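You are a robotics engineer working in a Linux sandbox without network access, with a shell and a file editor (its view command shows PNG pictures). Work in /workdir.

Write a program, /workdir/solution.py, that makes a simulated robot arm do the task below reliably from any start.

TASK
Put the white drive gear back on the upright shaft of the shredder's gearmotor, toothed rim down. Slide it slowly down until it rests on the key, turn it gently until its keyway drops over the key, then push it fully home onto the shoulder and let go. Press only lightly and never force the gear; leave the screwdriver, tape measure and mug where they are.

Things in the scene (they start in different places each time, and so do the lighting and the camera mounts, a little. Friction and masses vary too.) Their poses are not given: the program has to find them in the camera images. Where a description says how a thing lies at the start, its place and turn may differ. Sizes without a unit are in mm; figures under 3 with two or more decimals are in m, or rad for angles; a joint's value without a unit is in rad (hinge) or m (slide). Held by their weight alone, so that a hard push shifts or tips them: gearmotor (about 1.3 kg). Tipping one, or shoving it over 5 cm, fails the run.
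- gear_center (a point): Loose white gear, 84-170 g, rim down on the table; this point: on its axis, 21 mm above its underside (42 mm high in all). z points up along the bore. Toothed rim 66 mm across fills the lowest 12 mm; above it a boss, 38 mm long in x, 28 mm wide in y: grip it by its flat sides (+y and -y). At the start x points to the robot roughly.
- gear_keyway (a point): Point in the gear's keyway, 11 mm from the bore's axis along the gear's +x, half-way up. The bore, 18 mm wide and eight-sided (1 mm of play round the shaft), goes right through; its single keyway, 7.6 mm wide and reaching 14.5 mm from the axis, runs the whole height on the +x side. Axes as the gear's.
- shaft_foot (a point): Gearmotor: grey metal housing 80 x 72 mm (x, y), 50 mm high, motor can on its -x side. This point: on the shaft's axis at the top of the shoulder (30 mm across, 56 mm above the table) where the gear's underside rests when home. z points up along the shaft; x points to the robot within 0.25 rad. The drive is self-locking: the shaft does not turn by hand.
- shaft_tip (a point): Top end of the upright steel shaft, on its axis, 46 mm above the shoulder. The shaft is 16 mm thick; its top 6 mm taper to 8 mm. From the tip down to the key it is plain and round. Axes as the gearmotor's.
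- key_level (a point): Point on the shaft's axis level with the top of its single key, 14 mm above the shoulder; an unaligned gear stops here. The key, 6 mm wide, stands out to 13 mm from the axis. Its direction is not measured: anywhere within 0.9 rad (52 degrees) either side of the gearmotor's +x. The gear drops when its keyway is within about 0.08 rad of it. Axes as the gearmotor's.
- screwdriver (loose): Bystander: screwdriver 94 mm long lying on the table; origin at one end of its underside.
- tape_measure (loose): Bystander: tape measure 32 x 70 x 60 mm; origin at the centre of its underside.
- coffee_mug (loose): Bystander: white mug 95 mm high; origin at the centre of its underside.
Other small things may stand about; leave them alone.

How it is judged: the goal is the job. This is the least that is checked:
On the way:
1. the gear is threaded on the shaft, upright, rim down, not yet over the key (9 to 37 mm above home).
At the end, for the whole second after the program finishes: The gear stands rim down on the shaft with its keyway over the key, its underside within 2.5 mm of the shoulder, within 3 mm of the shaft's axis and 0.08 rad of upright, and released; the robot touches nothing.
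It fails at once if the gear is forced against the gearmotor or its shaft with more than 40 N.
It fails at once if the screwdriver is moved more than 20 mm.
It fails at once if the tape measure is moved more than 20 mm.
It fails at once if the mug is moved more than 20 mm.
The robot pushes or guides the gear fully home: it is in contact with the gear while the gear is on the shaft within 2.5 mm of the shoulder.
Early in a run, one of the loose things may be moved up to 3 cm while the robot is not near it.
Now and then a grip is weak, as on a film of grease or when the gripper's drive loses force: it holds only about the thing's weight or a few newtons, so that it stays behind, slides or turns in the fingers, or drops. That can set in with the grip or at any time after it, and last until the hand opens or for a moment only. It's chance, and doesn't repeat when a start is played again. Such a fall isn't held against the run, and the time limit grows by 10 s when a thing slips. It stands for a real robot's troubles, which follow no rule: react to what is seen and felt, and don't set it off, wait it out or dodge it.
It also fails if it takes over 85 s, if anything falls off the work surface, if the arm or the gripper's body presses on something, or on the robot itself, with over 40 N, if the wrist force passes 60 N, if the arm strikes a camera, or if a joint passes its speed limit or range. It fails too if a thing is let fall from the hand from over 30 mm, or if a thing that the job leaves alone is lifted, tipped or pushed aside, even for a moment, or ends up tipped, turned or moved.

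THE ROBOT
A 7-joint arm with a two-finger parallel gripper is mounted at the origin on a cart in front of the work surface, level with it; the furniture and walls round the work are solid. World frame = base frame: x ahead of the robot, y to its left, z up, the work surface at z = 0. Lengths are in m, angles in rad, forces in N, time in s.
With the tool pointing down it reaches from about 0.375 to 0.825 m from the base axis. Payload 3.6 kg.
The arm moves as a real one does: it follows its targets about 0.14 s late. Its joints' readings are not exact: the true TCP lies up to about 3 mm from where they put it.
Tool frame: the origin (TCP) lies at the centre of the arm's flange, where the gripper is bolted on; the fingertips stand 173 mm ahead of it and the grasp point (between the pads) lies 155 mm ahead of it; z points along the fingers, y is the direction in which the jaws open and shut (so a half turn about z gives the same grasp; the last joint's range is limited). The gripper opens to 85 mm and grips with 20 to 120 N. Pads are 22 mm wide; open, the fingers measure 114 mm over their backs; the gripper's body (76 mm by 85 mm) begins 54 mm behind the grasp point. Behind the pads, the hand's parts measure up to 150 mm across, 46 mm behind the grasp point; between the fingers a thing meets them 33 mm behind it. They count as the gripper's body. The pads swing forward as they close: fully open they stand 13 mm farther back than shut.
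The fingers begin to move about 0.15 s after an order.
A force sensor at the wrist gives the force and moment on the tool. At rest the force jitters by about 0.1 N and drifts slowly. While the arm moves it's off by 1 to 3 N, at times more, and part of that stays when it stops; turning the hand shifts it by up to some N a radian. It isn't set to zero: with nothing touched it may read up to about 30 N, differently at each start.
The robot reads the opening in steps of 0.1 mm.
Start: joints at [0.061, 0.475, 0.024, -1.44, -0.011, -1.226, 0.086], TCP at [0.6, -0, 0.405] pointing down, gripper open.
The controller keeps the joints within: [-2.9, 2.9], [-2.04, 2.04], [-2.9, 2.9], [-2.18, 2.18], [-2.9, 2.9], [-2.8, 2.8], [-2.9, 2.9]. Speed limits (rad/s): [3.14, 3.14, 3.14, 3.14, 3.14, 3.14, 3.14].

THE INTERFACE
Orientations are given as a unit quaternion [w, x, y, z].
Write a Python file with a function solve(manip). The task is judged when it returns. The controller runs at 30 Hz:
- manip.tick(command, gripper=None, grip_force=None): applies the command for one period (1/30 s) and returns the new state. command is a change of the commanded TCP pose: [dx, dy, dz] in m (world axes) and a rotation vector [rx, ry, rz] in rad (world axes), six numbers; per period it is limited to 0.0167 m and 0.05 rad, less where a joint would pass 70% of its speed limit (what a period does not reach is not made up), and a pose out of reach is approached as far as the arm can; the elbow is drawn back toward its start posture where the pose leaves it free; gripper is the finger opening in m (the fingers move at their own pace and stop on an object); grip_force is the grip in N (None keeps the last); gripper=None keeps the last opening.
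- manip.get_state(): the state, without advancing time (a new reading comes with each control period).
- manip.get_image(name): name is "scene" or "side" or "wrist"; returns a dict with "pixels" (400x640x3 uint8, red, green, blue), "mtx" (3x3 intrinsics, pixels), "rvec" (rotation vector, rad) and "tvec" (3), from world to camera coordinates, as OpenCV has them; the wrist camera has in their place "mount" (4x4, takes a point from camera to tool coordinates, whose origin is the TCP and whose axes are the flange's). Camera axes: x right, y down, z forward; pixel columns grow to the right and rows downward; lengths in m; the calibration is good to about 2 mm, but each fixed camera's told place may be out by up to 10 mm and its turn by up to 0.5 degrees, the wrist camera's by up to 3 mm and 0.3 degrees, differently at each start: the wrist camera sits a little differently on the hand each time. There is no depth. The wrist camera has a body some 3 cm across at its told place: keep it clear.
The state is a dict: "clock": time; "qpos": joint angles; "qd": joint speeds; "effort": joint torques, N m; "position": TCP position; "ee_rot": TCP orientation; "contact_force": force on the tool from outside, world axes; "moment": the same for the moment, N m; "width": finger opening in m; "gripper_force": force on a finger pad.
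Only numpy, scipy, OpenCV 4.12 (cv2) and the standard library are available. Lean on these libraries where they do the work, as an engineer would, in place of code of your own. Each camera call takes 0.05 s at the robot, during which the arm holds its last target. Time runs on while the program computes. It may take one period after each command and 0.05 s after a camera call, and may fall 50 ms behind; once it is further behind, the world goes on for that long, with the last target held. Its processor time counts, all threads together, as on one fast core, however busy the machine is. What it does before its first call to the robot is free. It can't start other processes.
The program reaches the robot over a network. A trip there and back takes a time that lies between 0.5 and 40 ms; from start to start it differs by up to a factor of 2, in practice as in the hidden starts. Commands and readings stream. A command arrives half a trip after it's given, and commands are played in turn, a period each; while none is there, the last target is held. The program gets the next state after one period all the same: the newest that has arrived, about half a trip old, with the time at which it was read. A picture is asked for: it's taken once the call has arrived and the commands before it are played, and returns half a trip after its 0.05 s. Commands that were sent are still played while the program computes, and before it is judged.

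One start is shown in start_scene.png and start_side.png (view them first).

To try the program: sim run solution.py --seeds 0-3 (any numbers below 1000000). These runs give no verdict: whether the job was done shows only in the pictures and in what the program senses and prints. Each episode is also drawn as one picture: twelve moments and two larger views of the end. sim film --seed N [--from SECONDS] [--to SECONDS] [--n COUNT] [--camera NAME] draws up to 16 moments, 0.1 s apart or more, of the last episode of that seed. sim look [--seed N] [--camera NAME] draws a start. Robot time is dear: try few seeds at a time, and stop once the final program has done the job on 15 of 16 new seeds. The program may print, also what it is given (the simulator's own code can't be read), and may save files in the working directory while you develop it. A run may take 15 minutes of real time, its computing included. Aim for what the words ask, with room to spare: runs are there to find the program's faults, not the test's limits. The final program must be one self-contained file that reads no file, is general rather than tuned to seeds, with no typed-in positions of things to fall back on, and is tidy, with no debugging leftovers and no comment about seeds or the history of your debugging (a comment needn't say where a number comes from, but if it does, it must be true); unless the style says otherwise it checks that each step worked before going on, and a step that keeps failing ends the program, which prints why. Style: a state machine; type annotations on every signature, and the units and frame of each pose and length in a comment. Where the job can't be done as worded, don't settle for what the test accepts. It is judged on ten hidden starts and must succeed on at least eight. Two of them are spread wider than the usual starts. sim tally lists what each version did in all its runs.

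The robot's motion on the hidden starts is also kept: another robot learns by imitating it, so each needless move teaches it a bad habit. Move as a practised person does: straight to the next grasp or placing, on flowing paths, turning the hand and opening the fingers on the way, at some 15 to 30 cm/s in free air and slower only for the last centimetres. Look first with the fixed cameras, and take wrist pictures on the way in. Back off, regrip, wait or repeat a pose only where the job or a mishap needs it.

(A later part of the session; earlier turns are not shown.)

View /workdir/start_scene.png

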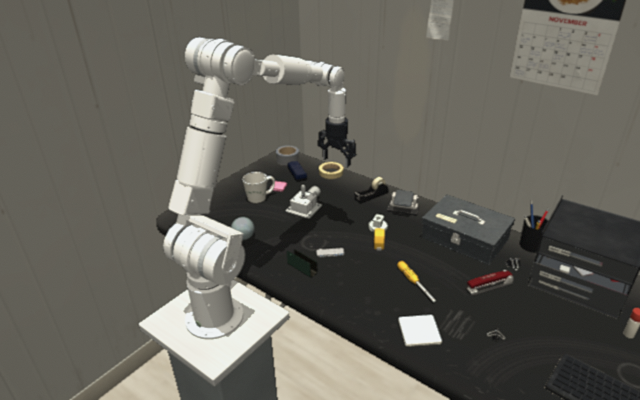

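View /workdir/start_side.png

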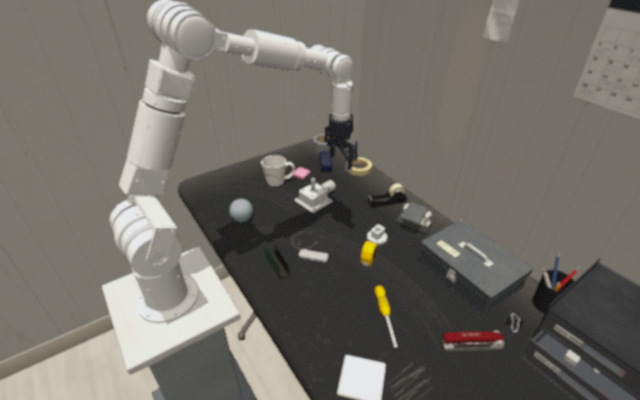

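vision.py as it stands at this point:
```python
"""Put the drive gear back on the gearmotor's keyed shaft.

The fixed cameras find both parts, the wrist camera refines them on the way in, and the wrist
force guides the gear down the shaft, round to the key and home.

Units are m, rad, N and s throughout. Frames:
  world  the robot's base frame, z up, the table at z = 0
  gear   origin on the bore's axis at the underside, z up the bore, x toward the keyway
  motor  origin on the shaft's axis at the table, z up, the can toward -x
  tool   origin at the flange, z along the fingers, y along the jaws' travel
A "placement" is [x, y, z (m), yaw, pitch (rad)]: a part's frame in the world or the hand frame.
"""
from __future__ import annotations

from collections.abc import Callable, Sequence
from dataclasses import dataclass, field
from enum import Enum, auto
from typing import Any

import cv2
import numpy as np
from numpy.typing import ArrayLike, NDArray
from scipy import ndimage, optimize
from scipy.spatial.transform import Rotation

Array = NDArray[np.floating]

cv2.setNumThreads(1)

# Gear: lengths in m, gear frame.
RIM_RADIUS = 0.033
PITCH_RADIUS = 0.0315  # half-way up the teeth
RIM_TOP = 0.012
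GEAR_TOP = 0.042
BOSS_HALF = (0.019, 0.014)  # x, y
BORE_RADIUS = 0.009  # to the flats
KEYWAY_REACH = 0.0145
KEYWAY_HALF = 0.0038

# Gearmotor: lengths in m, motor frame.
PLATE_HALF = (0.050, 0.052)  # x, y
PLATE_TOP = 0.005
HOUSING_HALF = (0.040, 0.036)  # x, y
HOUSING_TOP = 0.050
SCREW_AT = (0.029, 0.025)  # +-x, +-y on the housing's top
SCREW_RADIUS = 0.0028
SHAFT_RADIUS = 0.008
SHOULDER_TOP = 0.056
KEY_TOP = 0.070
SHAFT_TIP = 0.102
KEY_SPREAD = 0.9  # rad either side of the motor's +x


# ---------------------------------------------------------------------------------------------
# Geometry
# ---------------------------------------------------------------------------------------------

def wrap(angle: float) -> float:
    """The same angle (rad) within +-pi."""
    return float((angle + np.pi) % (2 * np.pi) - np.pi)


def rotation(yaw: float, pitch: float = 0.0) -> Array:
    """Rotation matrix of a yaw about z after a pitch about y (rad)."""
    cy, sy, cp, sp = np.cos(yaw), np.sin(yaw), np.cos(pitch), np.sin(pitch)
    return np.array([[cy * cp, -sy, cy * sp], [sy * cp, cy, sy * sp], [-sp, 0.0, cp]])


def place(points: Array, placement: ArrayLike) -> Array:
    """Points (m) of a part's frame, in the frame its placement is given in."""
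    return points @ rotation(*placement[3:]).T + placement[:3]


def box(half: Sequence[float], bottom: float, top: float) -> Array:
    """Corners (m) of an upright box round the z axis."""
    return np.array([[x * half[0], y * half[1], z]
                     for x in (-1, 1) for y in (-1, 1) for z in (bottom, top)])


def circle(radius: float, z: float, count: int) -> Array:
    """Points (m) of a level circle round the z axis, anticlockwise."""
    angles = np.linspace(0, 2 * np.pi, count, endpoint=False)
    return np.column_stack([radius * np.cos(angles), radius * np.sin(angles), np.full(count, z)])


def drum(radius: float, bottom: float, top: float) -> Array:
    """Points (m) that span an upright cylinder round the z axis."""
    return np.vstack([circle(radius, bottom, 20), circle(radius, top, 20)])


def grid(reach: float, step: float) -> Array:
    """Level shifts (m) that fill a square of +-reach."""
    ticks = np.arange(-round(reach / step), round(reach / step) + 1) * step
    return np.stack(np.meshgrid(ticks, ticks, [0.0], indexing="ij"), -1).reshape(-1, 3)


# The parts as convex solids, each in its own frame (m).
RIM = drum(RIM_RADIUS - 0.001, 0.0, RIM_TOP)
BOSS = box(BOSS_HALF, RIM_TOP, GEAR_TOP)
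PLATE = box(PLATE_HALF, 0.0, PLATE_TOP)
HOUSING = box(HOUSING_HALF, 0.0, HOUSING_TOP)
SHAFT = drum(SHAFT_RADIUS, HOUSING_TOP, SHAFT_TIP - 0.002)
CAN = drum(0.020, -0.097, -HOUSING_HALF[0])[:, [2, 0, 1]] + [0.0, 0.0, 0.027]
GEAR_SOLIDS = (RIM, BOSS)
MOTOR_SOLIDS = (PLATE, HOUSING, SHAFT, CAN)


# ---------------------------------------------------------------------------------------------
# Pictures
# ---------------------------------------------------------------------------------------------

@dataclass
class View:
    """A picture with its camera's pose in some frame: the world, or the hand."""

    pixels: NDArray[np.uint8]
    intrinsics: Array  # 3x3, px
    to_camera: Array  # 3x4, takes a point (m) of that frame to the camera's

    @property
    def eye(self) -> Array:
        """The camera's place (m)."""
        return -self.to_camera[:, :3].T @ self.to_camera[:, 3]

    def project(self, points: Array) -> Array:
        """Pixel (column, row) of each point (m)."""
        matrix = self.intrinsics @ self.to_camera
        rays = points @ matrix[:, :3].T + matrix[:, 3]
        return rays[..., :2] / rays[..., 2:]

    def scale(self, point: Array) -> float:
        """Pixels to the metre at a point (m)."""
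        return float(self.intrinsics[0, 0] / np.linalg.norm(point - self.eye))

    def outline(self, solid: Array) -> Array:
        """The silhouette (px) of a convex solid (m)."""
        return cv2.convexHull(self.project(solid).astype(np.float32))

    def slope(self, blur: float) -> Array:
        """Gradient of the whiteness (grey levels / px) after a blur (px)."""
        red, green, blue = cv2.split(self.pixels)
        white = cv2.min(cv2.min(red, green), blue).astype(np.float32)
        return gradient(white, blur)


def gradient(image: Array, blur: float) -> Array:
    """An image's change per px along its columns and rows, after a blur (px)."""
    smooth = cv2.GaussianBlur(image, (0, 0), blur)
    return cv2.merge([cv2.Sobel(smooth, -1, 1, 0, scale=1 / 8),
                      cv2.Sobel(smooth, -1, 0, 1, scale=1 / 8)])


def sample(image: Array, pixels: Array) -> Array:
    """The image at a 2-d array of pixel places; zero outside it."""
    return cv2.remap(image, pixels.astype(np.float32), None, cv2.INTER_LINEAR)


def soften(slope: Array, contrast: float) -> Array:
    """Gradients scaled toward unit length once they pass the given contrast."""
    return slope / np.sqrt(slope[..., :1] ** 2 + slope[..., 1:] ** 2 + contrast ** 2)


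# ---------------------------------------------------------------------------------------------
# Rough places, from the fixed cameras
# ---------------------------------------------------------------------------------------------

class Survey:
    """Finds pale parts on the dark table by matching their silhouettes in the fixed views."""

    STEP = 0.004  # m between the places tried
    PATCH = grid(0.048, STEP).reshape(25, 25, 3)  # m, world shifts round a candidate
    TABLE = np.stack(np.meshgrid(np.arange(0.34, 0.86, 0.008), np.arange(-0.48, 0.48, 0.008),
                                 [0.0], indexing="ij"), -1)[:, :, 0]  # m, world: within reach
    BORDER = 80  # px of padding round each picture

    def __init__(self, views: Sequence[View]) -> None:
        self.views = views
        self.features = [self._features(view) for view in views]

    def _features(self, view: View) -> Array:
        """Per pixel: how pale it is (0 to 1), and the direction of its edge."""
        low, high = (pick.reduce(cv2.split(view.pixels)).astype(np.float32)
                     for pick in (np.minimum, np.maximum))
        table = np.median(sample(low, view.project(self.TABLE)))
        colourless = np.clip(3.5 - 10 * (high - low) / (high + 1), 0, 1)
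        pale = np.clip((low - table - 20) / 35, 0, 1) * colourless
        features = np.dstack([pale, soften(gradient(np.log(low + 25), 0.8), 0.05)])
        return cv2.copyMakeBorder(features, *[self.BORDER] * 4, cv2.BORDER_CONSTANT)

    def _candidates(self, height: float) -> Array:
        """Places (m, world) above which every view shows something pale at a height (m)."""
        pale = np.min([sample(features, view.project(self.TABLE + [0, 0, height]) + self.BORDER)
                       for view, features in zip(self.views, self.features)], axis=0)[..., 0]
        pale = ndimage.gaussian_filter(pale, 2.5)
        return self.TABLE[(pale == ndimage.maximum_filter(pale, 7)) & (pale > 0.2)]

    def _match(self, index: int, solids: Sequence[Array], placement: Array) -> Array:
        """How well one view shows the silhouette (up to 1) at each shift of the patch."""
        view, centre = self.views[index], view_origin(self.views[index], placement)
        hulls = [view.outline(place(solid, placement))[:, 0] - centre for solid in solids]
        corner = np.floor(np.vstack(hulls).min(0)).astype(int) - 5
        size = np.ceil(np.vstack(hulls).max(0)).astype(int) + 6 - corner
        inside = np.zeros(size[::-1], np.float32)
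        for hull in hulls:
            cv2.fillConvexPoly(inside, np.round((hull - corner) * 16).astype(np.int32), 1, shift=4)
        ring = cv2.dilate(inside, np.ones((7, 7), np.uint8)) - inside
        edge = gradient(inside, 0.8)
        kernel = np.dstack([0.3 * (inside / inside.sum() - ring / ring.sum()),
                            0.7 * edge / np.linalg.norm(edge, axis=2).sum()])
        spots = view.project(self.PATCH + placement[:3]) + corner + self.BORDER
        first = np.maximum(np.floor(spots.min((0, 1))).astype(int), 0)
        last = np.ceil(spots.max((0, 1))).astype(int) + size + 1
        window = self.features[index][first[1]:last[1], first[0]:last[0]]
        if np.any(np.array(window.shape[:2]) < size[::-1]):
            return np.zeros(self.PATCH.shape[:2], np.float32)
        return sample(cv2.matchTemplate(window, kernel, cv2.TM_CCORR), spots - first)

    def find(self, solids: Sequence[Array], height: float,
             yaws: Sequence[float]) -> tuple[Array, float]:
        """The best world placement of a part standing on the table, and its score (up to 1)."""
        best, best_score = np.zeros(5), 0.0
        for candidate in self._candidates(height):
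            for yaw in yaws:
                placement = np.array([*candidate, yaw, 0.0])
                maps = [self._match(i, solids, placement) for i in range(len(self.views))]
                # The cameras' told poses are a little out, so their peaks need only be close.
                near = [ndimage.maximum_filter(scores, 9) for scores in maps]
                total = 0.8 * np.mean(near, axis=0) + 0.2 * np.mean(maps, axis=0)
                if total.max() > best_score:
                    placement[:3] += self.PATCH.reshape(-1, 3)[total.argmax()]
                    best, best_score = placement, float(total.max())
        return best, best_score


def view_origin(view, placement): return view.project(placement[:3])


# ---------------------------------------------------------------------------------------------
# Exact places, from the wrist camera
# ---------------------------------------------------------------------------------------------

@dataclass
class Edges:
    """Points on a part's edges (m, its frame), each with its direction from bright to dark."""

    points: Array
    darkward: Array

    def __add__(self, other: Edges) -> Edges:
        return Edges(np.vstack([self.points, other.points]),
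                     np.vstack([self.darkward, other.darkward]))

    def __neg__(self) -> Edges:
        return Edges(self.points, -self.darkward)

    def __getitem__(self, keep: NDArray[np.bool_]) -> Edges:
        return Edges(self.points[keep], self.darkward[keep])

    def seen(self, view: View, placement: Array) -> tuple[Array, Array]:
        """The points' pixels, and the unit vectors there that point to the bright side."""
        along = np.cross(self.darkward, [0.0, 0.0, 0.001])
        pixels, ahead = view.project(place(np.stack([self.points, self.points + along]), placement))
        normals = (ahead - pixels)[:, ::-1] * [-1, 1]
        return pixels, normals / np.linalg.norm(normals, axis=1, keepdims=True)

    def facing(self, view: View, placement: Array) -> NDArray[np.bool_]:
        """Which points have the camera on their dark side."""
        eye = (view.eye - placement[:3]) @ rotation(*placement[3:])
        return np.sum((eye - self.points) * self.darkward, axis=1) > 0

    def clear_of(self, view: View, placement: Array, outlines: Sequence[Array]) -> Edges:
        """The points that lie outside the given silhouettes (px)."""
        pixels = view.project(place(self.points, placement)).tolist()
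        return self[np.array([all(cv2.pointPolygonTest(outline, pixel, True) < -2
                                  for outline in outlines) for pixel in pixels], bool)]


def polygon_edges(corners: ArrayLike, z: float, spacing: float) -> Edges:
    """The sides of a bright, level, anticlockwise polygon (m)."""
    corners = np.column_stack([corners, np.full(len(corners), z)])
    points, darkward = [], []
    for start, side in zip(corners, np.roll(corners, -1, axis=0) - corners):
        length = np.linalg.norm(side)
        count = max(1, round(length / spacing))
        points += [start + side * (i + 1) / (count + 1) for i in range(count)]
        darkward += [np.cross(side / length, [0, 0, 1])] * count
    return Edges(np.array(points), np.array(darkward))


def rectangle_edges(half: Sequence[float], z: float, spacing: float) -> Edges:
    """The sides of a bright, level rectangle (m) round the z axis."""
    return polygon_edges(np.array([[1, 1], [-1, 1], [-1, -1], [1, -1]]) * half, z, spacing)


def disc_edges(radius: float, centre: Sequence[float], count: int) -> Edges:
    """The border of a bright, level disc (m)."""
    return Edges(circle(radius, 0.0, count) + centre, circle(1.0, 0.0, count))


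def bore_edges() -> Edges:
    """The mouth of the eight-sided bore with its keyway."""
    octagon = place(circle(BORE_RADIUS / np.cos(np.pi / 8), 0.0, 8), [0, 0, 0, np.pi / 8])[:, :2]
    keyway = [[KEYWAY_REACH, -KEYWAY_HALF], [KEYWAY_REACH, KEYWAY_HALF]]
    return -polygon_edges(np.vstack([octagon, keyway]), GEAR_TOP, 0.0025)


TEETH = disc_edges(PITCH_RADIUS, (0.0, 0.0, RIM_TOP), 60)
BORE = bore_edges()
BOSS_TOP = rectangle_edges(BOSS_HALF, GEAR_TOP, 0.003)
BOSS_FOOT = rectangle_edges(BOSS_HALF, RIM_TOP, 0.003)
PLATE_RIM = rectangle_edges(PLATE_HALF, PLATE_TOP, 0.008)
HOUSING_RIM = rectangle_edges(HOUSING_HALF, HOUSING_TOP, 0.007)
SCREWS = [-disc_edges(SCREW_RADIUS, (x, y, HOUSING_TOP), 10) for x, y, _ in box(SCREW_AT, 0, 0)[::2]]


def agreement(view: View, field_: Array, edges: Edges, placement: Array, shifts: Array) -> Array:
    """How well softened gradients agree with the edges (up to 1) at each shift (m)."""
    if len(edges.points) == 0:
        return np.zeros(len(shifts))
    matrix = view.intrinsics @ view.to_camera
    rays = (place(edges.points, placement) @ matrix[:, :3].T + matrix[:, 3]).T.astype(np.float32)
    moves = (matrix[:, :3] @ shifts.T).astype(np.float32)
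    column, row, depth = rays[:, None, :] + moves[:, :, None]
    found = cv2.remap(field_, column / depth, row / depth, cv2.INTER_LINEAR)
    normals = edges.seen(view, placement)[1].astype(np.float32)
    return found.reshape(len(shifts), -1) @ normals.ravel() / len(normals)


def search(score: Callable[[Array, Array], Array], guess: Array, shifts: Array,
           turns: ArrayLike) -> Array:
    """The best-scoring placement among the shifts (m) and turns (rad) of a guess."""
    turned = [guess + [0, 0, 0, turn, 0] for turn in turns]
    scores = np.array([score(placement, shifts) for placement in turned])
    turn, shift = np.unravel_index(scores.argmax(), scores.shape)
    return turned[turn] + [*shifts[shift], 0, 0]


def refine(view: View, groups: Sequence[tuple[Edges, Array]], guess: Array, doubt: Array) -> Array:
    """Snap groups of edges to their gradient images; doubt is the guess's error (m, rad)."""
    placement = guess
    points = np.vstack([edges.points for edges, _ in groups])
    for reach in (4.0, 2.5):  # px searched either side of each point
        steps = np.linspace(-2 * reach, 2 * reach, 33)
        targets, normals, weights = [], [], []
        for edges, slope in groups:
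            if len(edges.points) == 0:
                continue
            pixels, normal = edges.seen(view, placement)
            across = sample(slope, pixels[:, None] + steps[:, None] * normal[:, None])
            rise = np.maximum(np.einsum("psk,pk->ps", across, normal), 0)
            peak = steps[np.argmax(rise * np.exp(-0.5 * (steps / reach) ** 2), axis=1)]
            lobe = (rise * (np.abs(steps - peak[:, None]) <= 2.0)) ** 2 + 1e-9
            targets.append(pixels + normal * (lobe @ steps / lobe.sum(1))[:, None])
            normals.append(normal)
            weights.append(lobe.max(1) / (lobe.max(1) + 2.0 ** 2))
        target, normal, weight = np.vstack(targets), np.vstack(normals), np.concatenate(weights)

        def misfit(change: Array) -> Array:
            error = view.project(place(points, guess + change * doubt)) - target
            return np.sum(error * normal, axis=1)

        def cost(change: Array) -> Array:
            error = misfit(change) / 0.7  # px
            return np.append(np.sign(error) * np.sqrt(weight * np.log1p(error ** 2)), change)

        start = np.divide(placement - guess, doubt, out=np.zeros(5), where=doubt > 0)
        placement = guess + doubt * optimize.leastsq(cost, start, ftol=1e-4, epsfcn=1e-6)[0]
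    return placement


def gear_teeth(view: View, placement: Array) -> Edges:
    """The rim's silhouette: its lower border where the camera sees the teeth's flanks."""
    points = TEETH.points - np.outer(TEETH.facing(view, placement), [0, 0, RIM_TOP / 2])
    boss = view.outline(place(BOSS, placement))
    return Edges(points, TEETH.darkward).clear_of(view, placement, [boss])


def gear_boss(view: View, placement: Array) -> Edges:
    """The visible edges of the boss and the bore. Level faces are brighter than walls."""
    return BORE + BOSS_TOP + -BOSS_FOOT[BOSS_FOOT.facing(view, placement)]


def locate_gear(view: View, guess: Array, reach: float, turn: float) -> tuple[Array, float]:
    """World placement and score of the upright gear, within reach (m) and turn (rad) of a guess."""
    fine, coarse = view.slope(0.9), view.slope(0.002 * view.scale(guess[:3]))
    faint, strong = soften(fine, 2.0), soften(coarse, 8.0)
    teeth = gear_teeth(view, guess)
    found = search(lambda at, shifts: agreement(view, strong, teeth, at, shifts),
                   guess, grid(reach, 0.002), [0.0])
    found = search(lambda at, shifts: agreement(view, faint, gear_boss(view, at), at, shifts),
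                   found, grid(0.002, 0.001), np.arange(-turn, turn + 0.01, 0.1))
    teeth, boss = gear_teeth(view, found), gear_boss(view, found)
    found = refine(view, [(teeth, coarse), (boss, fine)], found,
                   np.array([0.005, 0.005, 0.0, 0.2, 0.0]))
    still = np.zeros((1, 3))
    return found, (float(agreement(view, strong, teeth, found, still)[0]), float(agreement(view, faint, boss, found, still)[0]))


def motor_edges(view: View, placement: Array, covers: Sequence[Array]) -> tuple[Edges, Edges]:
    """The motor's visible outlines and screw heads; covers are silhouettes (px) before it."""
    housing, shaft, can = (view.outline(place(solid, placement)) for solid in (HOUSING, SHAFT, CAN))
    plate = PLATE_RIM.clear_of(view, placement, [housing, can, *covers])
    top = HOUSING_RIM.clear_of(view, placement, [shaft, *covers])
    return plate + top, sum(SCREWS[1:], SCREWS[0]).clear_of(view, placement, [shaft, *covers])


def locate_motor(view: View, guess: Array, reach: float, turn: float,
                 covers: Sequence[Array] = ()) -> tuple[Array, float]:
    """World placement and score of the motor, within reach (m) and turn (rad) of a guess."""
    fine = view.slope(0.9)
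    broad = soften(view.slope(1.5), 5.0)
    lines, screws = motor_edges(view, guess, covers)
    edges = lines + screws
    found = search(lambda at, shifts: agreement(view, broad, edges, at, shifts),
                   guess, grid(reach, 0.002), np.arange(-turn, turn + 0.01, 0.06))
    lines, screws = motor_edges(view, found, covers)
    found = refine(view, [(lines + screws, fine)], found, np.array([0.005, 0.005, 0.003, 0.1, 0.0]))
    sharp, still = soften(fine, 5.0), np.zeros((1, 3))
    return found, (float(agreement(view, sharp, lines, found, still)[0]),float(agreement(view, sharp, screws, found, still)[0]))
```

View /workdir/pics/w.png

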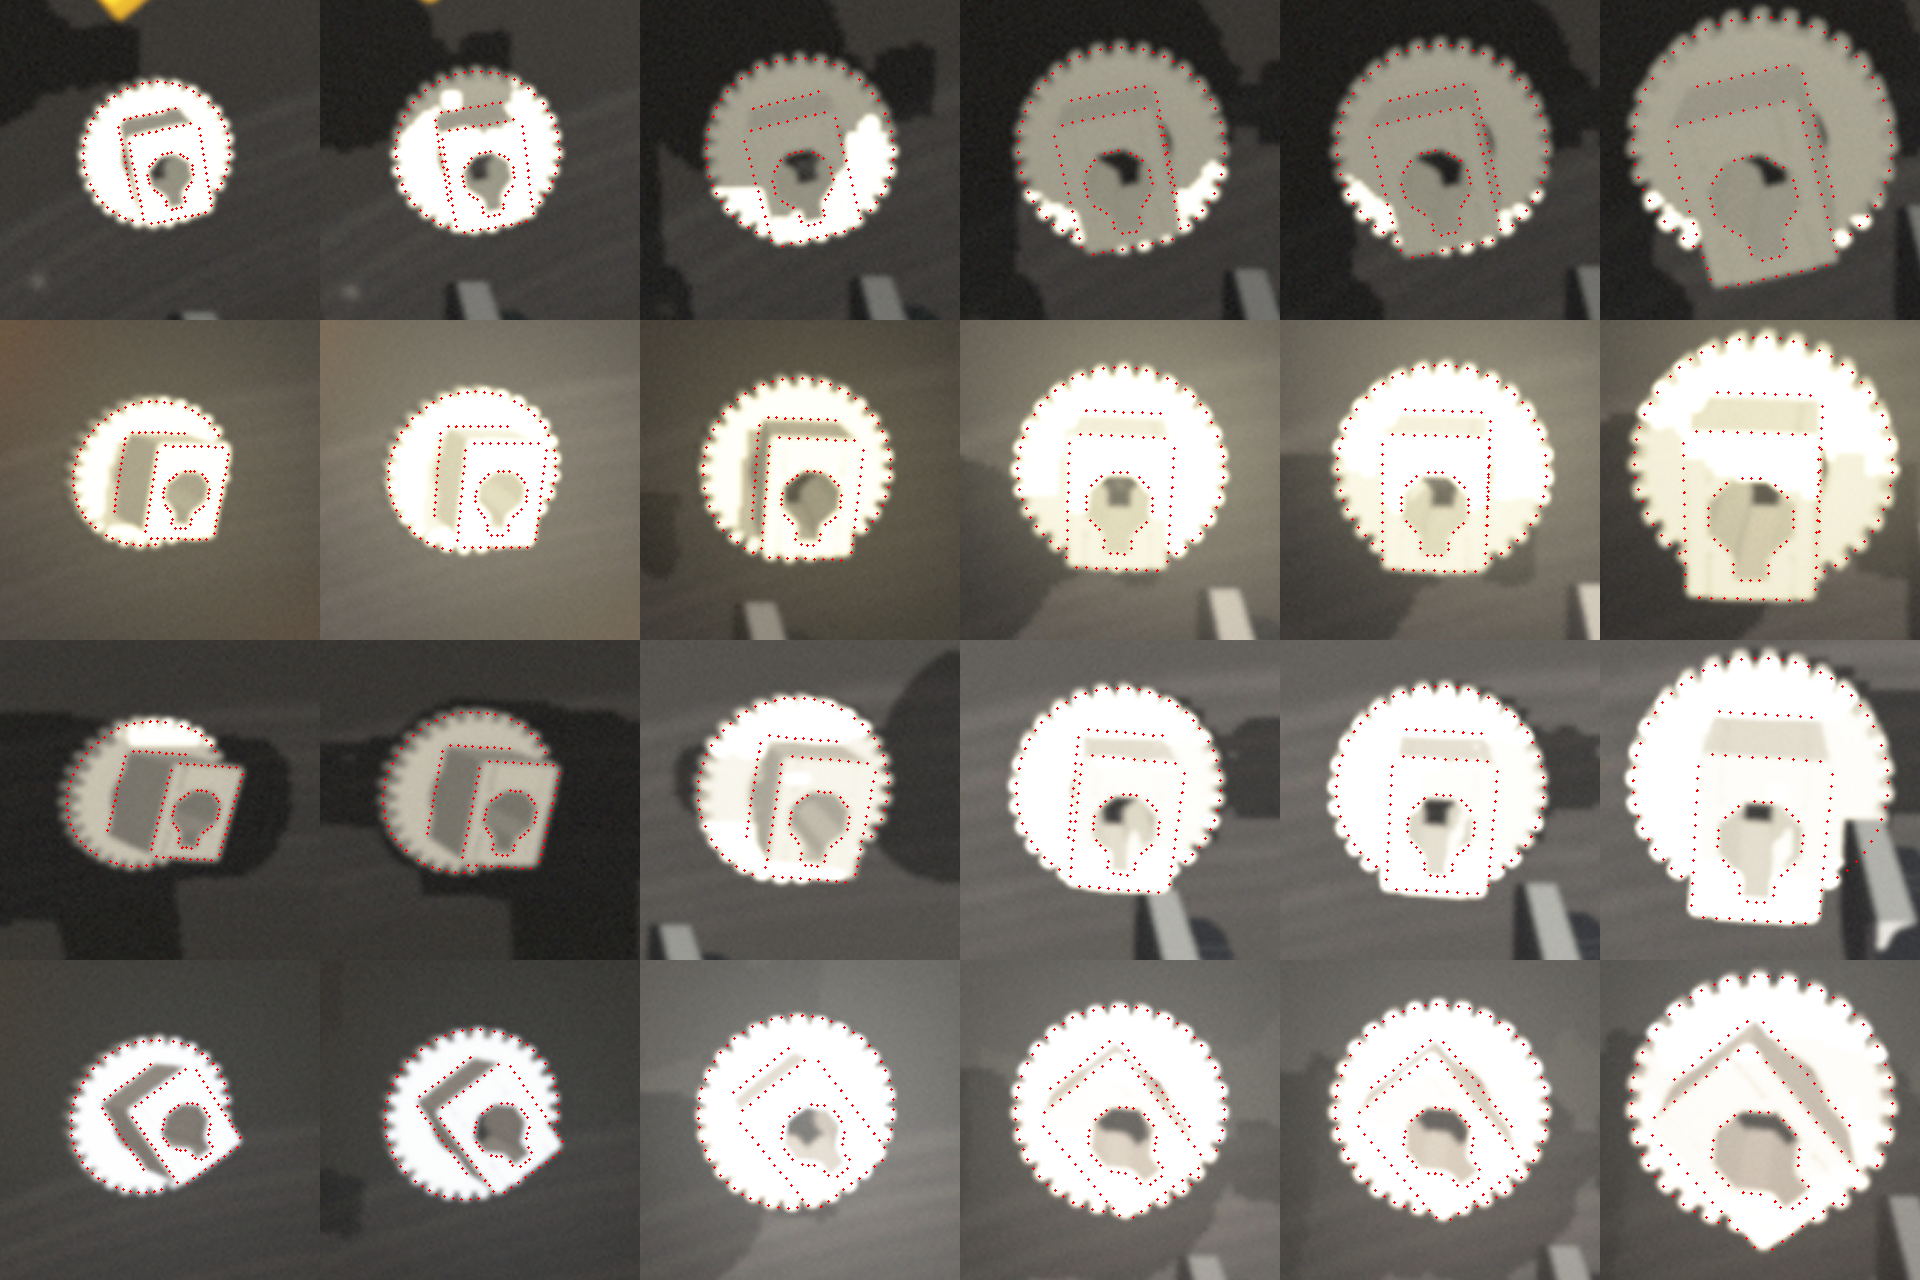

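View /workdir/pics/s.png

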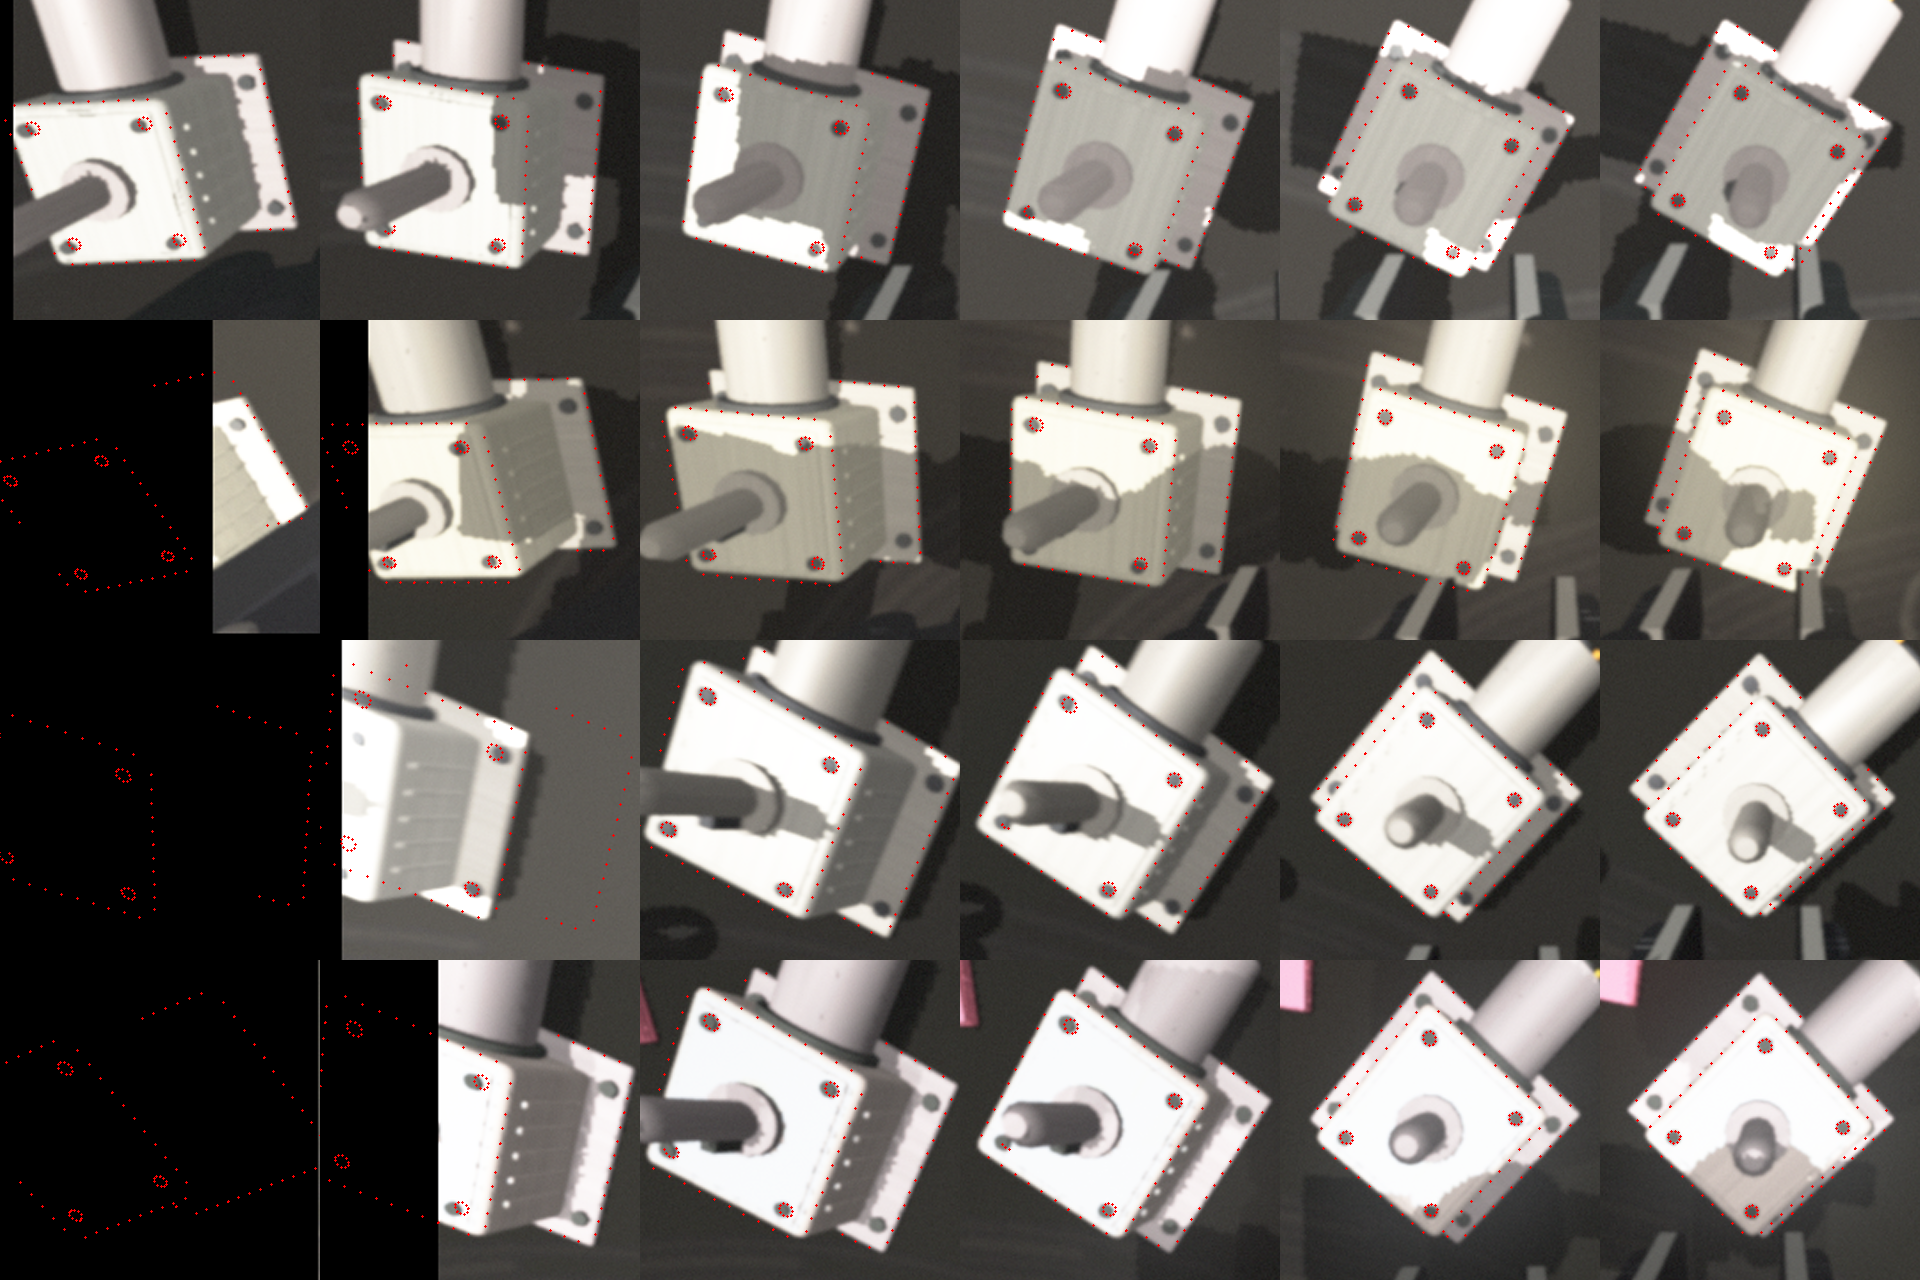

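```bash
cd /workdir; python3 - <<'E'
s=open('vision.py').read()
s=s.replace("def view_origin(view, placement): return view.project(placement[:3])\n\n\n","")
s=s.replace("        view, centre = self.views[index], view_origin(self.views[index], placement)\n","        view = self.views[index]\n        centre = view.project(placement[:3])\n")
s=s.replace("SCREW_RADIUS = 0.0028","SCREW_TOP = 0.0515\nSCREW_RADIUS = 0.0028")
s=s.replace("SCREWS = [-disc_edges(SCREW_RADIUS, (x, y, HOUSING_TOP), 10) for x, y, _ in box(SCREW_AT, 0, 0)[::2]]","""SCREWS = -reduce(add, (disc_edges(SCREW_RADIUS, centre, 10)
                       for centre in box(SCREW_AT, 0.0, SCREW_TOP)[1::2]))""")
s=s.replace("from typing import Any","from functools import reduce\nfrom operator import add\nfrom typing import Any").replace("dataclass, field","dataclass")
s=s.replace("sum(SCREWS[1:], SCREWS[0])","SCREWS")
s=s[:s.index("def locate_gear")]+'''def locate_gear(view: View, guess: Array, reach: float, turn: float) -> Array | None:
    """World placement of the upright gear, within reach (m) and turn (rad) of a guess."""
    fine, coarse = view.slope(0.9), view.slope(0.002 * view.scale(guess[:3]))
    faint, strong = soften(fine, 2.0), soften(coarse, 8.0)
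    teeth = gear_teeth(view, guess)
    found = search(lambda at, shifts: agreement(view, strong, teeth, at, shifts),
                   guess, grid(reach, 0.002), [0.0])
    found = search(lambda at, shifts: agreement(view, faint, gear_boss(view, at), at, shifts),
                   found, grid(0.002, 0.001), np.arange(-turn, turn + 0.01, 0.1))
    teeth, boss = gear_teeth(view, found), gear_boss(view, found)
    found = refine(view, [(teeth, coarse), (boss, fine)], found,
                   np.array([0.005, 0.005, 0.0, 0.2, 0.0]))
    scores = agreement(view, strong, teeth, found)[0], agreement(view, faint, boss, found)[0]
    trace("gear", found, scores)
    return found if scores[0] > 0.6 and scores[1] > 0.35 else None


def locate_held_gear(view: View, guess: Array) -> Array | None:
    """Placement of the gear in the hand frame. Between the pads it can slide and pitch."""
    fine, coarse = view.slope(0.9), view.slope(0.002 * view.scale(guess[:3]))
    faint, strong = soften(fine, 2.0), soften(coarse, 8.0)

    def front_teeth(at: Array) -> Edges:
        teeth = gear_teeth(view, at)
        return teeth[teeth.points[:, 0] < -0.012]

    def boss(at: Array) -> Edges:
        edges = gear_boss(view, at)
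        return edges[np.abs(edges.points[:, 1]) < BOSS_HALF[1] - 0.001]

    def score(at: Array, shifts: Array) -> Array:
        return (0.7 * agreement(view, faint, boss(at), at, shifts)
                + 0.3 * agreement(view, strong, front_teeth(at), at, shifts))

    slides = np.stack(np.meshgrid(np.arange(-6, 7), np.arange(-3, 4), np.arange(-16, 7, 2)), -1)
    found = search(score, guess, slides.reshape(-1, 3) * 0.001, [0.0])
    found = refine(view, [(front_teeth(found), coarse), (boss(found), fine)], found,
                   np.array([0.003, 0.003, 0.003, 0.02, 0.03]))
    trace("held", found, agreement(view, strong, front_teeth(found), found), agreement(view, faint, boss(found), found))
    return found if score(found, NO_SHIFT)[0] > 0.4 else None


def motor_edges(view: View, placement: Array, covers: Sequence[Array]) -> Edges:
    """The motor's visible outlines and screw heads; covers are silhouettes (px) before it."""
    housing, shaft, can = (view.outline(place(solid, placement)) for solid in (HOUSING, SHAFT, CAN))
    return (PLATE_RIM.clear_of(view, placement, [housing, can, *covers])
            + (HOUSING_RIM + SCREWS).clear_of(view, placement, [shaft, *covers]))


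def locate_motor(view: View, guess: Array, reach: float, turn: float,
                 covers: Sequence[Array]) -> Array | None:
    """World placement of the motor, within reach (m) and turn (rad) of a guess."""
    fine, broad = view.slope(0.9), soften(view.slope(1.5), 5.0)
    edges = motor_edges(view, guess, covers)
    found = search(lambda at, shifts: agreement(view, broad, edges, at, shifts),
                   guess, grid(reach, 0.002), np.arange(-turn, turn + 0.01, 0.06))
    edges = motor_edges(view, found, covers)
    if len(edges.points) < 20:
        return None
    found = refine(view, [(edges, fine)], found, np.array([0.005, 0.005, 0.0, 0.1, 0.0]))
    score = agreement(view, soften(fine, 5.0), edges, found)[0]
    trace("motor", found, score, len(edges.points))
    return found if score > 0.5 else None


def trace(*a): pass
'''
s=s.replace("def agreement(view: View, field_: Array, edges: Edges, placement: Array, shifts: Array) -> Array:","def agreement(view: View, slope: Array, edges: Edges, placement: Array,\n              shifts: Array = NO_SHIFT) -> Array:").replace("field_","slope")
s=s.replace("TEETH = disc","NO_SHIFT = np.zeros((1, 3))\nTEETH = disc")
open('vision.py','w').write(s)
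E
cat > control.py <<'E'


# ---------------------------------------------------------------------------------------------
# The arm
# ---------------------------------------------------------------------------------------------

PERIOD = 1 / 30  # s
EXPOSURE = 0.05  # s that a camera call takes at the robot
START_POSE = (0.6, 0.0, 0.405, 0.0)  # the controller's first target: TCP (m, world), yaw (rad)
TOOL_TO_HAND = np.diag([1.0, -1.0, -1.0, 1.0])


@dataclass
class Glide:
    """A minimum-jerk change of the target. Glides add up, so they blend into one path."""

    change: Array  # x, y, z (m, world), yaw (rad)
    duration: float  # s
    elapsed: float  # s; negative while it waits to begin

    @property
    def share(self) -> float:
        """How much of the change has been made (0 to 1)."""
        u = min(max(self.elapsed / self.duration, 0.0), 1.0)
        return u ** 3 * (10 - 15 * u + 6 * u * u)


def hand_frame(state: dict[str, Any]) -> Array:
    """4x4 that takes a point (m) from the hand frame to the world."""
    tool = np.eye(4)
    tool[:3, :3] = Rotation.from_quat(state["ee_rot"], scalar_first=True).as_matrix()
    tool[:3, 3] = state["position"]
    return tool @ TOOL_TO_HAND


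class Arm:
    """Moves the downward-pointing hand. A pose is [x, y, z (m, TCP in the world), yaw (rad)]."""

    def __init__(self, manip: Any) -> None:
        self.manip = manip
        self.state: dict[str, Any] = manip.get_state()
        self.target = np.array(START_POSE)
        self.glides: list[Glide] = []
        self.opening: float | None = None  # m
        self.camera_trim = np.zeros(3)  # m, hand frame: correction to the told mount
        self.readings = deque([self._wrench()], maxlen=6)
        self.zero = self._wrench()

    def _wrench(self) -> Array:
        return np.concatenate([self.state["contact_force"], self.state["moment"]])

    @property
    def load(self) -> Array:
        """Force (N) and moment (N m) on the tool since the last tare, world axes."""
        return self.readings[-1] - self.zero

    @property
    def pose(self) -> Array:
        """The measured pose."""
        frame = hand_frame(self.state)
        return np.append(frame[:3, 3], np.arctan2(frame[1, 0], frame[0, 0]))

    @property
    def remaining(self) -> Array:
        """What the glides have yet to add to the target."""
        return sum((glide.change * (1 - glide.share) for glide in self.glides), np.zeros(4))

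    @property
    def goal(self) -> Array:
        """The pose at which the glides will end."""
        return self.target + self.remaining

    def tare(self) -> None:
        self.zero = np.median(self.readings, axis=0)

    def glide(self, change: ArrayLike, duration: float, delay: float = 0.0) -> None:
        """Add a change of pose, made over a duration (s) after a delay (s)."""
        self.glides.append(Glide(np.array(change, float), duration, -delay))

    def glide_over(self, xy: Array, yaw: float, least: float, delay: float = 0.0) -> float:
        """Head for a level place (m, world) and yaw (rad); returns the time (s) it takes."""
        change = np.array([*xy, self.goal[2], yaw]) - self.goal
        duration = max(least, 2.6 * np.sqrt(np.linalg.norm(change[:2])), 1.5 * abs(change[3]))
        self.glide(change, duration, delay)
        return duration

    def glide_to_height(self, z: float, duration: float, delay: float = 0.0) -> None:
        """Head for a TCP height (m, world)."""
        self.glide([0, 0, z - self.goal[2], 0], duration, delay)

    def halt(self) -> None:
        self.glides.clear()

    def step(self, velocity: ArrayLike = (0, 0, 0, 0)) -> None:
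        """Play one period of the glides, plus a velocity (m/s, rad/s) of the pose."""
        change = self.remaining + np.multiply(velocity, PERIOD)
        for glide in self.glides:
            glide.elapsed += PERIOD
        self.glides = [glide for glide in self.glides if glide.elapsed < glide.duration]
        change -= self.remaining
        change[:3] *= min(1.0, 0.016 / (np.linalg.norm(change[:3]) + 1e-12))
        change[3] = np.clip(change[3], -0.049, 0.049)
        self.target += change
        self.state = self.manip.tick([*change[:3], 0.0, 0.0, change[3]], self.opening, GRIP_FORCE)
        self.readings.append(self._wrench())

    def fixed_view(self, name: str) -> View:
        """A fixed camera's picture, in the world frame."""
        image = self.manip.get_image(name)
        turn = Rotation.from_rotvec(np.ravel(image["rvec"])).as_matrix()
        return View(image["pixels"], np.array(image["mtx"]),
                    np.column_stack([turn, np.ravel(image["tvec"])]))

    def wrist_views(self) -> tuple[View, View]:
        """One wrist picture, in the world frame and in the hand frame."""
        before = self.manip.get_state()
        image = self.manip.get_image("wrist")
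        self.state = self.manip.get_state()
        share = 1 - EXPOSURE / max(self.state["clock"] - before["clock"], EXPOSURE)
        hand = (1 - share) * hand_frame(before) + share * hand_frame(self.state)
        mount = TOOL_TO_HAND @ image["mount"]
        mount[:3, 3] += self.camera_trim
        world, local = (View(image["pixels"], np.array(image["mtx"]), np.linalg.inv(camera)[:3])
                        for camera in (hand @ mount, mount))
        return world, local


# ---------------------------------------------------------------------------------------------
# The job
# ---------------------------------------------------------------------------------------------

GRIP_FORCE = 40.0  # N
OPENING = 0.048  # m between the pads on the way to the boss
GRIP_HEIGHT = 0.188  # m from the gear's underside up to the TCP: fingertips 4 mm over the rim
HOVER = 0.062  # m above the grip, where the last look at the gear is taken
CARRY_HEIGHT = SHAFT_TIP + 0.018  # m, world: the gear's underside
SWEEP = KEY_SPREAD + 0.08  # rad either side of the motor's +x
TURN_RATE = 0.35  # rad/s
REST_FORCE = 4.0  # N on the key while turning
HOME_FORCE = 9.0  # N on the shoulder
TRIES = 4


class State(Enum):
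    SURVEY = auto()
    APPROACH = auto()
    GRASP = auto()
    CARRY = auto()
    SLIDE = auto()
    TURN = auto()
    PUSH = auto()
    RELEASE = auto()
    DONE = auto()


class Job:
    def __init__(self, manip):
        self.arm = Arm(manip)

    def survey(self):
        arm = self.arm
        survey = Survey([arm.fixed_view("scene"), arm.fixed_view("side")])
        self.gear, a = survey.find(GEAR_SOLIDS, 0.015, [np.pi])
        self.motor, b = survey.find(MOTOR_SOLIDS, 0.03, np.pi + np.array([-0.18, 0.0, 0.18]))
        trace("survey", self.gear, a, self.motor, b)
        self.sight_gear(1.5)
        return State.APPROACH

    def sight_gear(self, turn):
        found = locate_gear(self.arm.wrist_views()[0], self.gear, 0.046, turn)
        if found is not None:
            self.gear = found
        return found is not None

    def approach(self):
        arm = self.arm
        arm.opening = OPENING
        grip = self.gear[2] + GRIP_HEIGHT
        T = arm.glide_over(self.gear[:2], wrap(self.gear[3] - np.pi), 1.1)
        arm.glide_to_height(grip + HOVER, T + 0.2)
        while arm.remaining[2] < -0.07: arm.step()
        if self.sight_gear(1.5):
            arm.glide_over(self.gear[:2], wrap(self.gear[3] - np.pi), 0.5)
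        while np.linalg.norm(arm.remaining[:3]) > 0.012: arm.step()
        if not self.sight_gear(1.5): return State.DONE
        T = arm.glide_over(self.gear[:2], wrap(self.gear[3] - np.pi), 0.3)
        arm.glide_to_height(grip, 0.7, T - 0.3)
        while arm.glides: arm.step()
        return State.GRASP

    def grasp(self):
        arm = self.arm
        arm.opening = 0.0
        for _ in range(14): arm.step()
        seen = locate_held_gear(arm.wrist_views()[1], np.array([0, 0, -GRIP_HEIGHT, np.pi, 0]))
        self.held = np.array([seen[0], 0, self.gear[2] - arm.pose[2], seen[3], seen[4]])
        arm.camera_trim += (self.held - seen)[:3]
        trace("trim", arm.camera_trim)
        return State.CARRY

    def over_shaft(self, least, delay=0.0):
        yaw = wrap(self.motor[3] - np.pi) - self.direction * SWEEP
        return self.arm.glide_over(self.motor[:2] - (rotation(yaw) @ self.held[:3])[:2], yaw, least, delay)

    def sight(self, reach, turn):
        world, hand = self.arm.wrist_views()
        held = locate_held_gear(hand, self.held)
        covers = [hand.outline(place(s, self.held)) for s in (RIM * [1.08, 1.08, 1], BOSS)]
        if reach:
            m = locate_motor(world, self.motor, reach, turn, covers)
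            if m is not None: self.motor = m

    def carry(self):
        arm = self.arm
        self.direction = -1 if wrap(self.gear[3] - self.motor[3]) > 0 else 1
        arm.glide_to_height(CARRY_HEIGHT - self.held[2], 0.85)
        self.over_shaft(1.0, 0.3)
        while arm.pose[2] + self.held[2] < 0.015: arm.step()
        self.sight(0, 0)
        while np.linalg.norm(arm.remaining[:2]) > 0.06: arm.step()
        self.sight(0.024, 0.3)
        self.over_shaft(0.4)
        while np.linalg.norm(arm.remaining[:2]) > 0.0005: arm.step()
        self.sight(0.006, 0.06)
        self.over_shaft(0.25)
        return State.SLIDE

    @property
    def height(self):
        return self.arm.pose[2] + self.held[2]

    def comply(self, press, speed, turn=0.0):
        arm = self.arm
        f = arm.load
        side = np.linalg.norm(f[:2])
        v = f[:2] * max(0, 1 - 1.5 / (side + 1e-9)) * 0.001
        v = v - turn * (rotation(arm.target[3] + np.pi / 2) @ self.held[:3])[:2]
        sink = np.clip((press - f[2]) / press, -1, 1) * speed
        arm.step([*v, -sink, turn])

    def slide(self):
        arm = self.arm
        while self.height > SHAFT_TIP + 0.006: arm.step([0, 0, -0.025, 0])
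        arm.tare()
        for _ in range(200):
            gap = arm.target[2] + self.held[2] - KEY_TOP
            self.comply(REST_FORCE, np.clip((gap - 0.002) * 5, 0.004, 0.022))
            if arm.load[2] > 0.7 * REST_FORCE and gap < 0.005: break
            if self.height < KEY_TOP - 0.005: return State.PUSH
        return State.TURN

    def turn(self):
        arm = self.arm
        level = self.height
        end = wrap(self.motor[3] - np.pi) + self.direction * SWEEP
        while (end - arm.target[3]) * self.direction > 0:
            self.comply(REST_FORCE, 0.003, self.direction * TURN_RATE)
            if self.height < level - 0.001 or abs(arm.load[5]) > 0.3: return State.PUSH
        return State.RELEASE

    def push(self):
        arm = self.arm
        self.sight(0.004, 0)
        for _ in range(150):
            gap = arm.target[2] + self.held[2] - SHOULDER_TOP
            self.comply(HOME_FORCE, np.clip((gap - 0.002) * 5, 0.004, 0.015))
            if arm.load[2] > 0.8 * HOME_FORCE: break
        self.sight(0.004, 0)
        return State.RELEASE

    def release(self):
        arm = self.arm
        arm.opening = OPENING
        for _ in range(10): arm.step()
        arm.glide([0, 0, 0.07, 0], 0.7)
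        while arm.glides: arm.step()
        locate_gear(arm.wrist_views()[0], np.array([*self.motor[:2], SHOULDER_TOP, arm.pose[3] + np.pi, 0]), 0.004, 0.2)
        return State.DONE


def solve(manip):
    job, state = Job(manip), State.SURVEY
    while state is not State.DONE:
        trace("state", state.name)
        state = getattr(job, state.name.lower())()
E
sed -i 's/^from collections.abc/from collections import deque\nfrom collections.abc/' vision.py
cat > rec.py <<'E'


import pickle as _pk, traceback as _tb
_solve = solve
class _Rec:
    def __init__(s, m): s.m=m; s.log=[]; s.pics=[]; s.tr=[]; s.cmd=np.array([.6,0,.405,0]); s.t=0
    def get_state(s): return s.m.get_state()
    def tick(s, c, g=None, f=None):
        st=s.m.tick(c,g,f); s.cmd=s.cmd+[c[0],c[1],c[2],c[5]]; s.log.append((s.cmd,st)); s.t=st['clock']; return st
    def get_image(s, n):
        a=s.m.get_state(); im=s.m.get_image(n); b=s.m.get_state(); s.pics.append(dict(im=im,before=a,after=b,n=n,k=len(s.log))); return im
def solve(manip):
    global trace
    r=_Rec(manip)
    def trace(*a):
        r.tr.append((r.t,len(r.pics)-1,[np.copy(x) if isinstance(x,np.ndarray) else x for x in a]))
        print(f'{r.t:5.2f} p{len(r.pics)-1}',*[x if isinstance(x,str) else np.round(x,4).tolist() for x in a])
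    try: _solve(r)
    except Exception: print(_tb.format_exc())
    f=r.pics[0]['before']['contact_force']
    import time; name=f'/workdir/data/run_{time.time_ns()//10**8%10**7}_{abs(int(f[0]))}.pkl'; print(name)
    _pk.dump(dict(log=r.log,pics=r.pics,tr=r.tr),open(name,'wb'))
E
cat vision.py control.py rec.py > dev.py; sim run dev.py --seeds 2-3
```

```text
seed 2: ran (14.96 s, 0.17 s of it while the program computed)
  peaks (forces smoothed over 0.04 s; joint_speed as a share of its limit): {'wrist_N': 18.48, 'joint_speed': 0.18}
  printed:
     0.00 p-1 state SURVEY
     0.00 p1 survey [0.596, -0.24, 0.0, 3.1416, 0.0] 0.8966 [0.64, 0.148, 0.0, 2.9616, 0.0] 0.8873
     0.00 p2 gear [0.5892, -0.2516, 0.0, 3.0785, 0.0] [0.9020000100135803, 0.9783999919891357]
     0.00 p2 state APPROACH
     1.16 p3 gear [0.5882, -0.2532, 0.0, 3.0835, 0.0] [0.9136999845504761, 0.8769999742507935]
     1.62 p4 gear [0.5886, -0.2525, 0.0, 3.0592, 0.0] [0.9082000255584717, 0.6486999988555908]
     2.39 p4 state GRASP
     2.86 p5 held [0.0001, 0.0006, -0.1878, 3.1444, -0.0039] [0.8626999855041504] [0.9128000140190125]
     2.86 p5 trim [0.0, -0.0006, -0.0003]
     2.86 p5 state CARRY
     3.33 p6 held [0.0004, -0.0001, -0.1875, 3.1429, -0.0035] [0.8745999932289124] [0.9057999849319458]
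     4.49 p7 held [-0.001, 0.0003, -0.1902, 3.1434, -0.0016] [0.8603000044822693] [0.9819999933242798]
     4.49 p7 motor [0.64, 0.1535, 0.0, 2.9453, 0.0] 0.9445000290870667 102
     4.96 p8 held [-0.0053, 0.0007, -0.1937, 3.1448, -0.0579] [0.6272000074386597] [0.9513000249862671]
     4.96 p8 motor [0.6402, 0.1539, 0.0, 2.9401, 0.0] 0.9246000051498413 68
     4.96 p8 state SLIDE
     8.29 p8 state TURN
    10.79 p8 state PUSH
    10.79 p9 held [-0.0027, 0.0003, -0.191, 3.143, -0.0308] [0.3903999924659729] [0.9812999963760376]
    10.79 p9 motor [0.6393, 0.1555, 0.0, 2.9444, 0.0] 0.8248000144958496 62
    12.48 p10 held [-0.0031, 0.0002, -0.1913, 3.1382, -0.0341] [0.4296000003814697] [0.9801999926567078]
    12.48 p10 motor [0.6394, 0.1547, 0.0, 2.9459, 0.0] 0.745199978351593 71
    12.48 p10 state RELEASE
    13.58 p11 gear [0.6403, 0.1545, 0.056, 3.0577, 0.0] [0.21960000693798065, 0.7105000019073486]
    /workdir/data/run_2221623_0.pkl
seed 3: ran (16.36 s, 0.16 s of it while the program computed)
  peaks (forces smoothed over 0.04 s; joint_speed as a share of its limit): {'wrist_N': 11.63, 'joint_speed': 0.19}
  printed:
     0.00 p-1 state SURVEY
     0.00 p1 survey [0.576, -0.084, 0.0, 3.1416, 0.0] 0.8832 [0.54, 0.124, 0.0, 3.1416, 0.0] 0.8703
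     0.00 p2 gear [0.5746, -0.0831, 0.0, 3.3656, 0.0] [0.961899995803833, 0.838100016117096]
     0.00 p2 state APPROACH
     1.03 p3 gear [0.574, -0.084, 0.0, 3.3768, 0.0] [0.9014999866485596, 0.6927000284194946]
     1.43 p4 gear [0.5733, -0.0833, 0.0, 3.3932, 0.0] [0.8402000069618225, 0.5698999762535095]
     2.18 p4 state GRASP
     2.65 p5 held [0.0013, 0.0009, -0.1865, 3.1387, 0.0181] [0.779699981212616] [0.8253999948501587]
     2.65 p5 trim [0.0, -0.0009, -0.0016]
     2.65 p5 state CARRY
     3.11 p6 held [0.0015, 0.0, -0.188, 3.139, 0.0214] [0.7849000096321106] [0.833299994468689]
     3.83 p7 held [0.0012, 0.0, -0.1883, 3.136, 0.0184] [0.8277000188827515] [0.8774999976158142]
     3.83 p7 motor [0.5416, 0.1233, 0.0, 3.1908, 0.0] 0.8726000189781189 95
     4.26 p8 held [-0.0006, 0.0003, -0.1898, 3.1401, -0.0052] [0.3571000099182129] [0.914900004863739]
     4.26 p8 motor [0.542, 0.1236, 0.0, 3.1863, 0.0] 0.8938999772071838 70
     4.26 p8 state SLIDE
     7.68 p8 state TURN
    12.55 p8 state PUSH
    12.55 p9 held [-0.0007, 0.0002, -0.19, 3.1387, -0.004] [0.14309999346733093] [0.8980000019073486]
    12.55 p9 motor [0.5419, 0.1245, 0.0, 3.1908, 0.0] 0.8179000020027161 59
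    13.91 p10 held [-0.0009, 0.0002, -0.1902, 3.1412, -0.0039] [0.13539999723434448] [0.9117000102996826]
    13.91 p10 motor [0.5427, 0.1254, 0.0, 3.1861, 0.0] 0.8220000267028809 65
    13.91 p10 state RELEASE
    15.00 p11 gear [0.5428, 0.1258, 0.056, 2.4826, 0.0] [0.3310999870300293, 0.6665999889373779]
    /workdir/data/run_2221618_5.pkl
seed 2 drawn, picture: /workdir/pics/film_14_2.png
seed 3 drawn, picture: /workdir/pics/film_14_3.png
2 run
```

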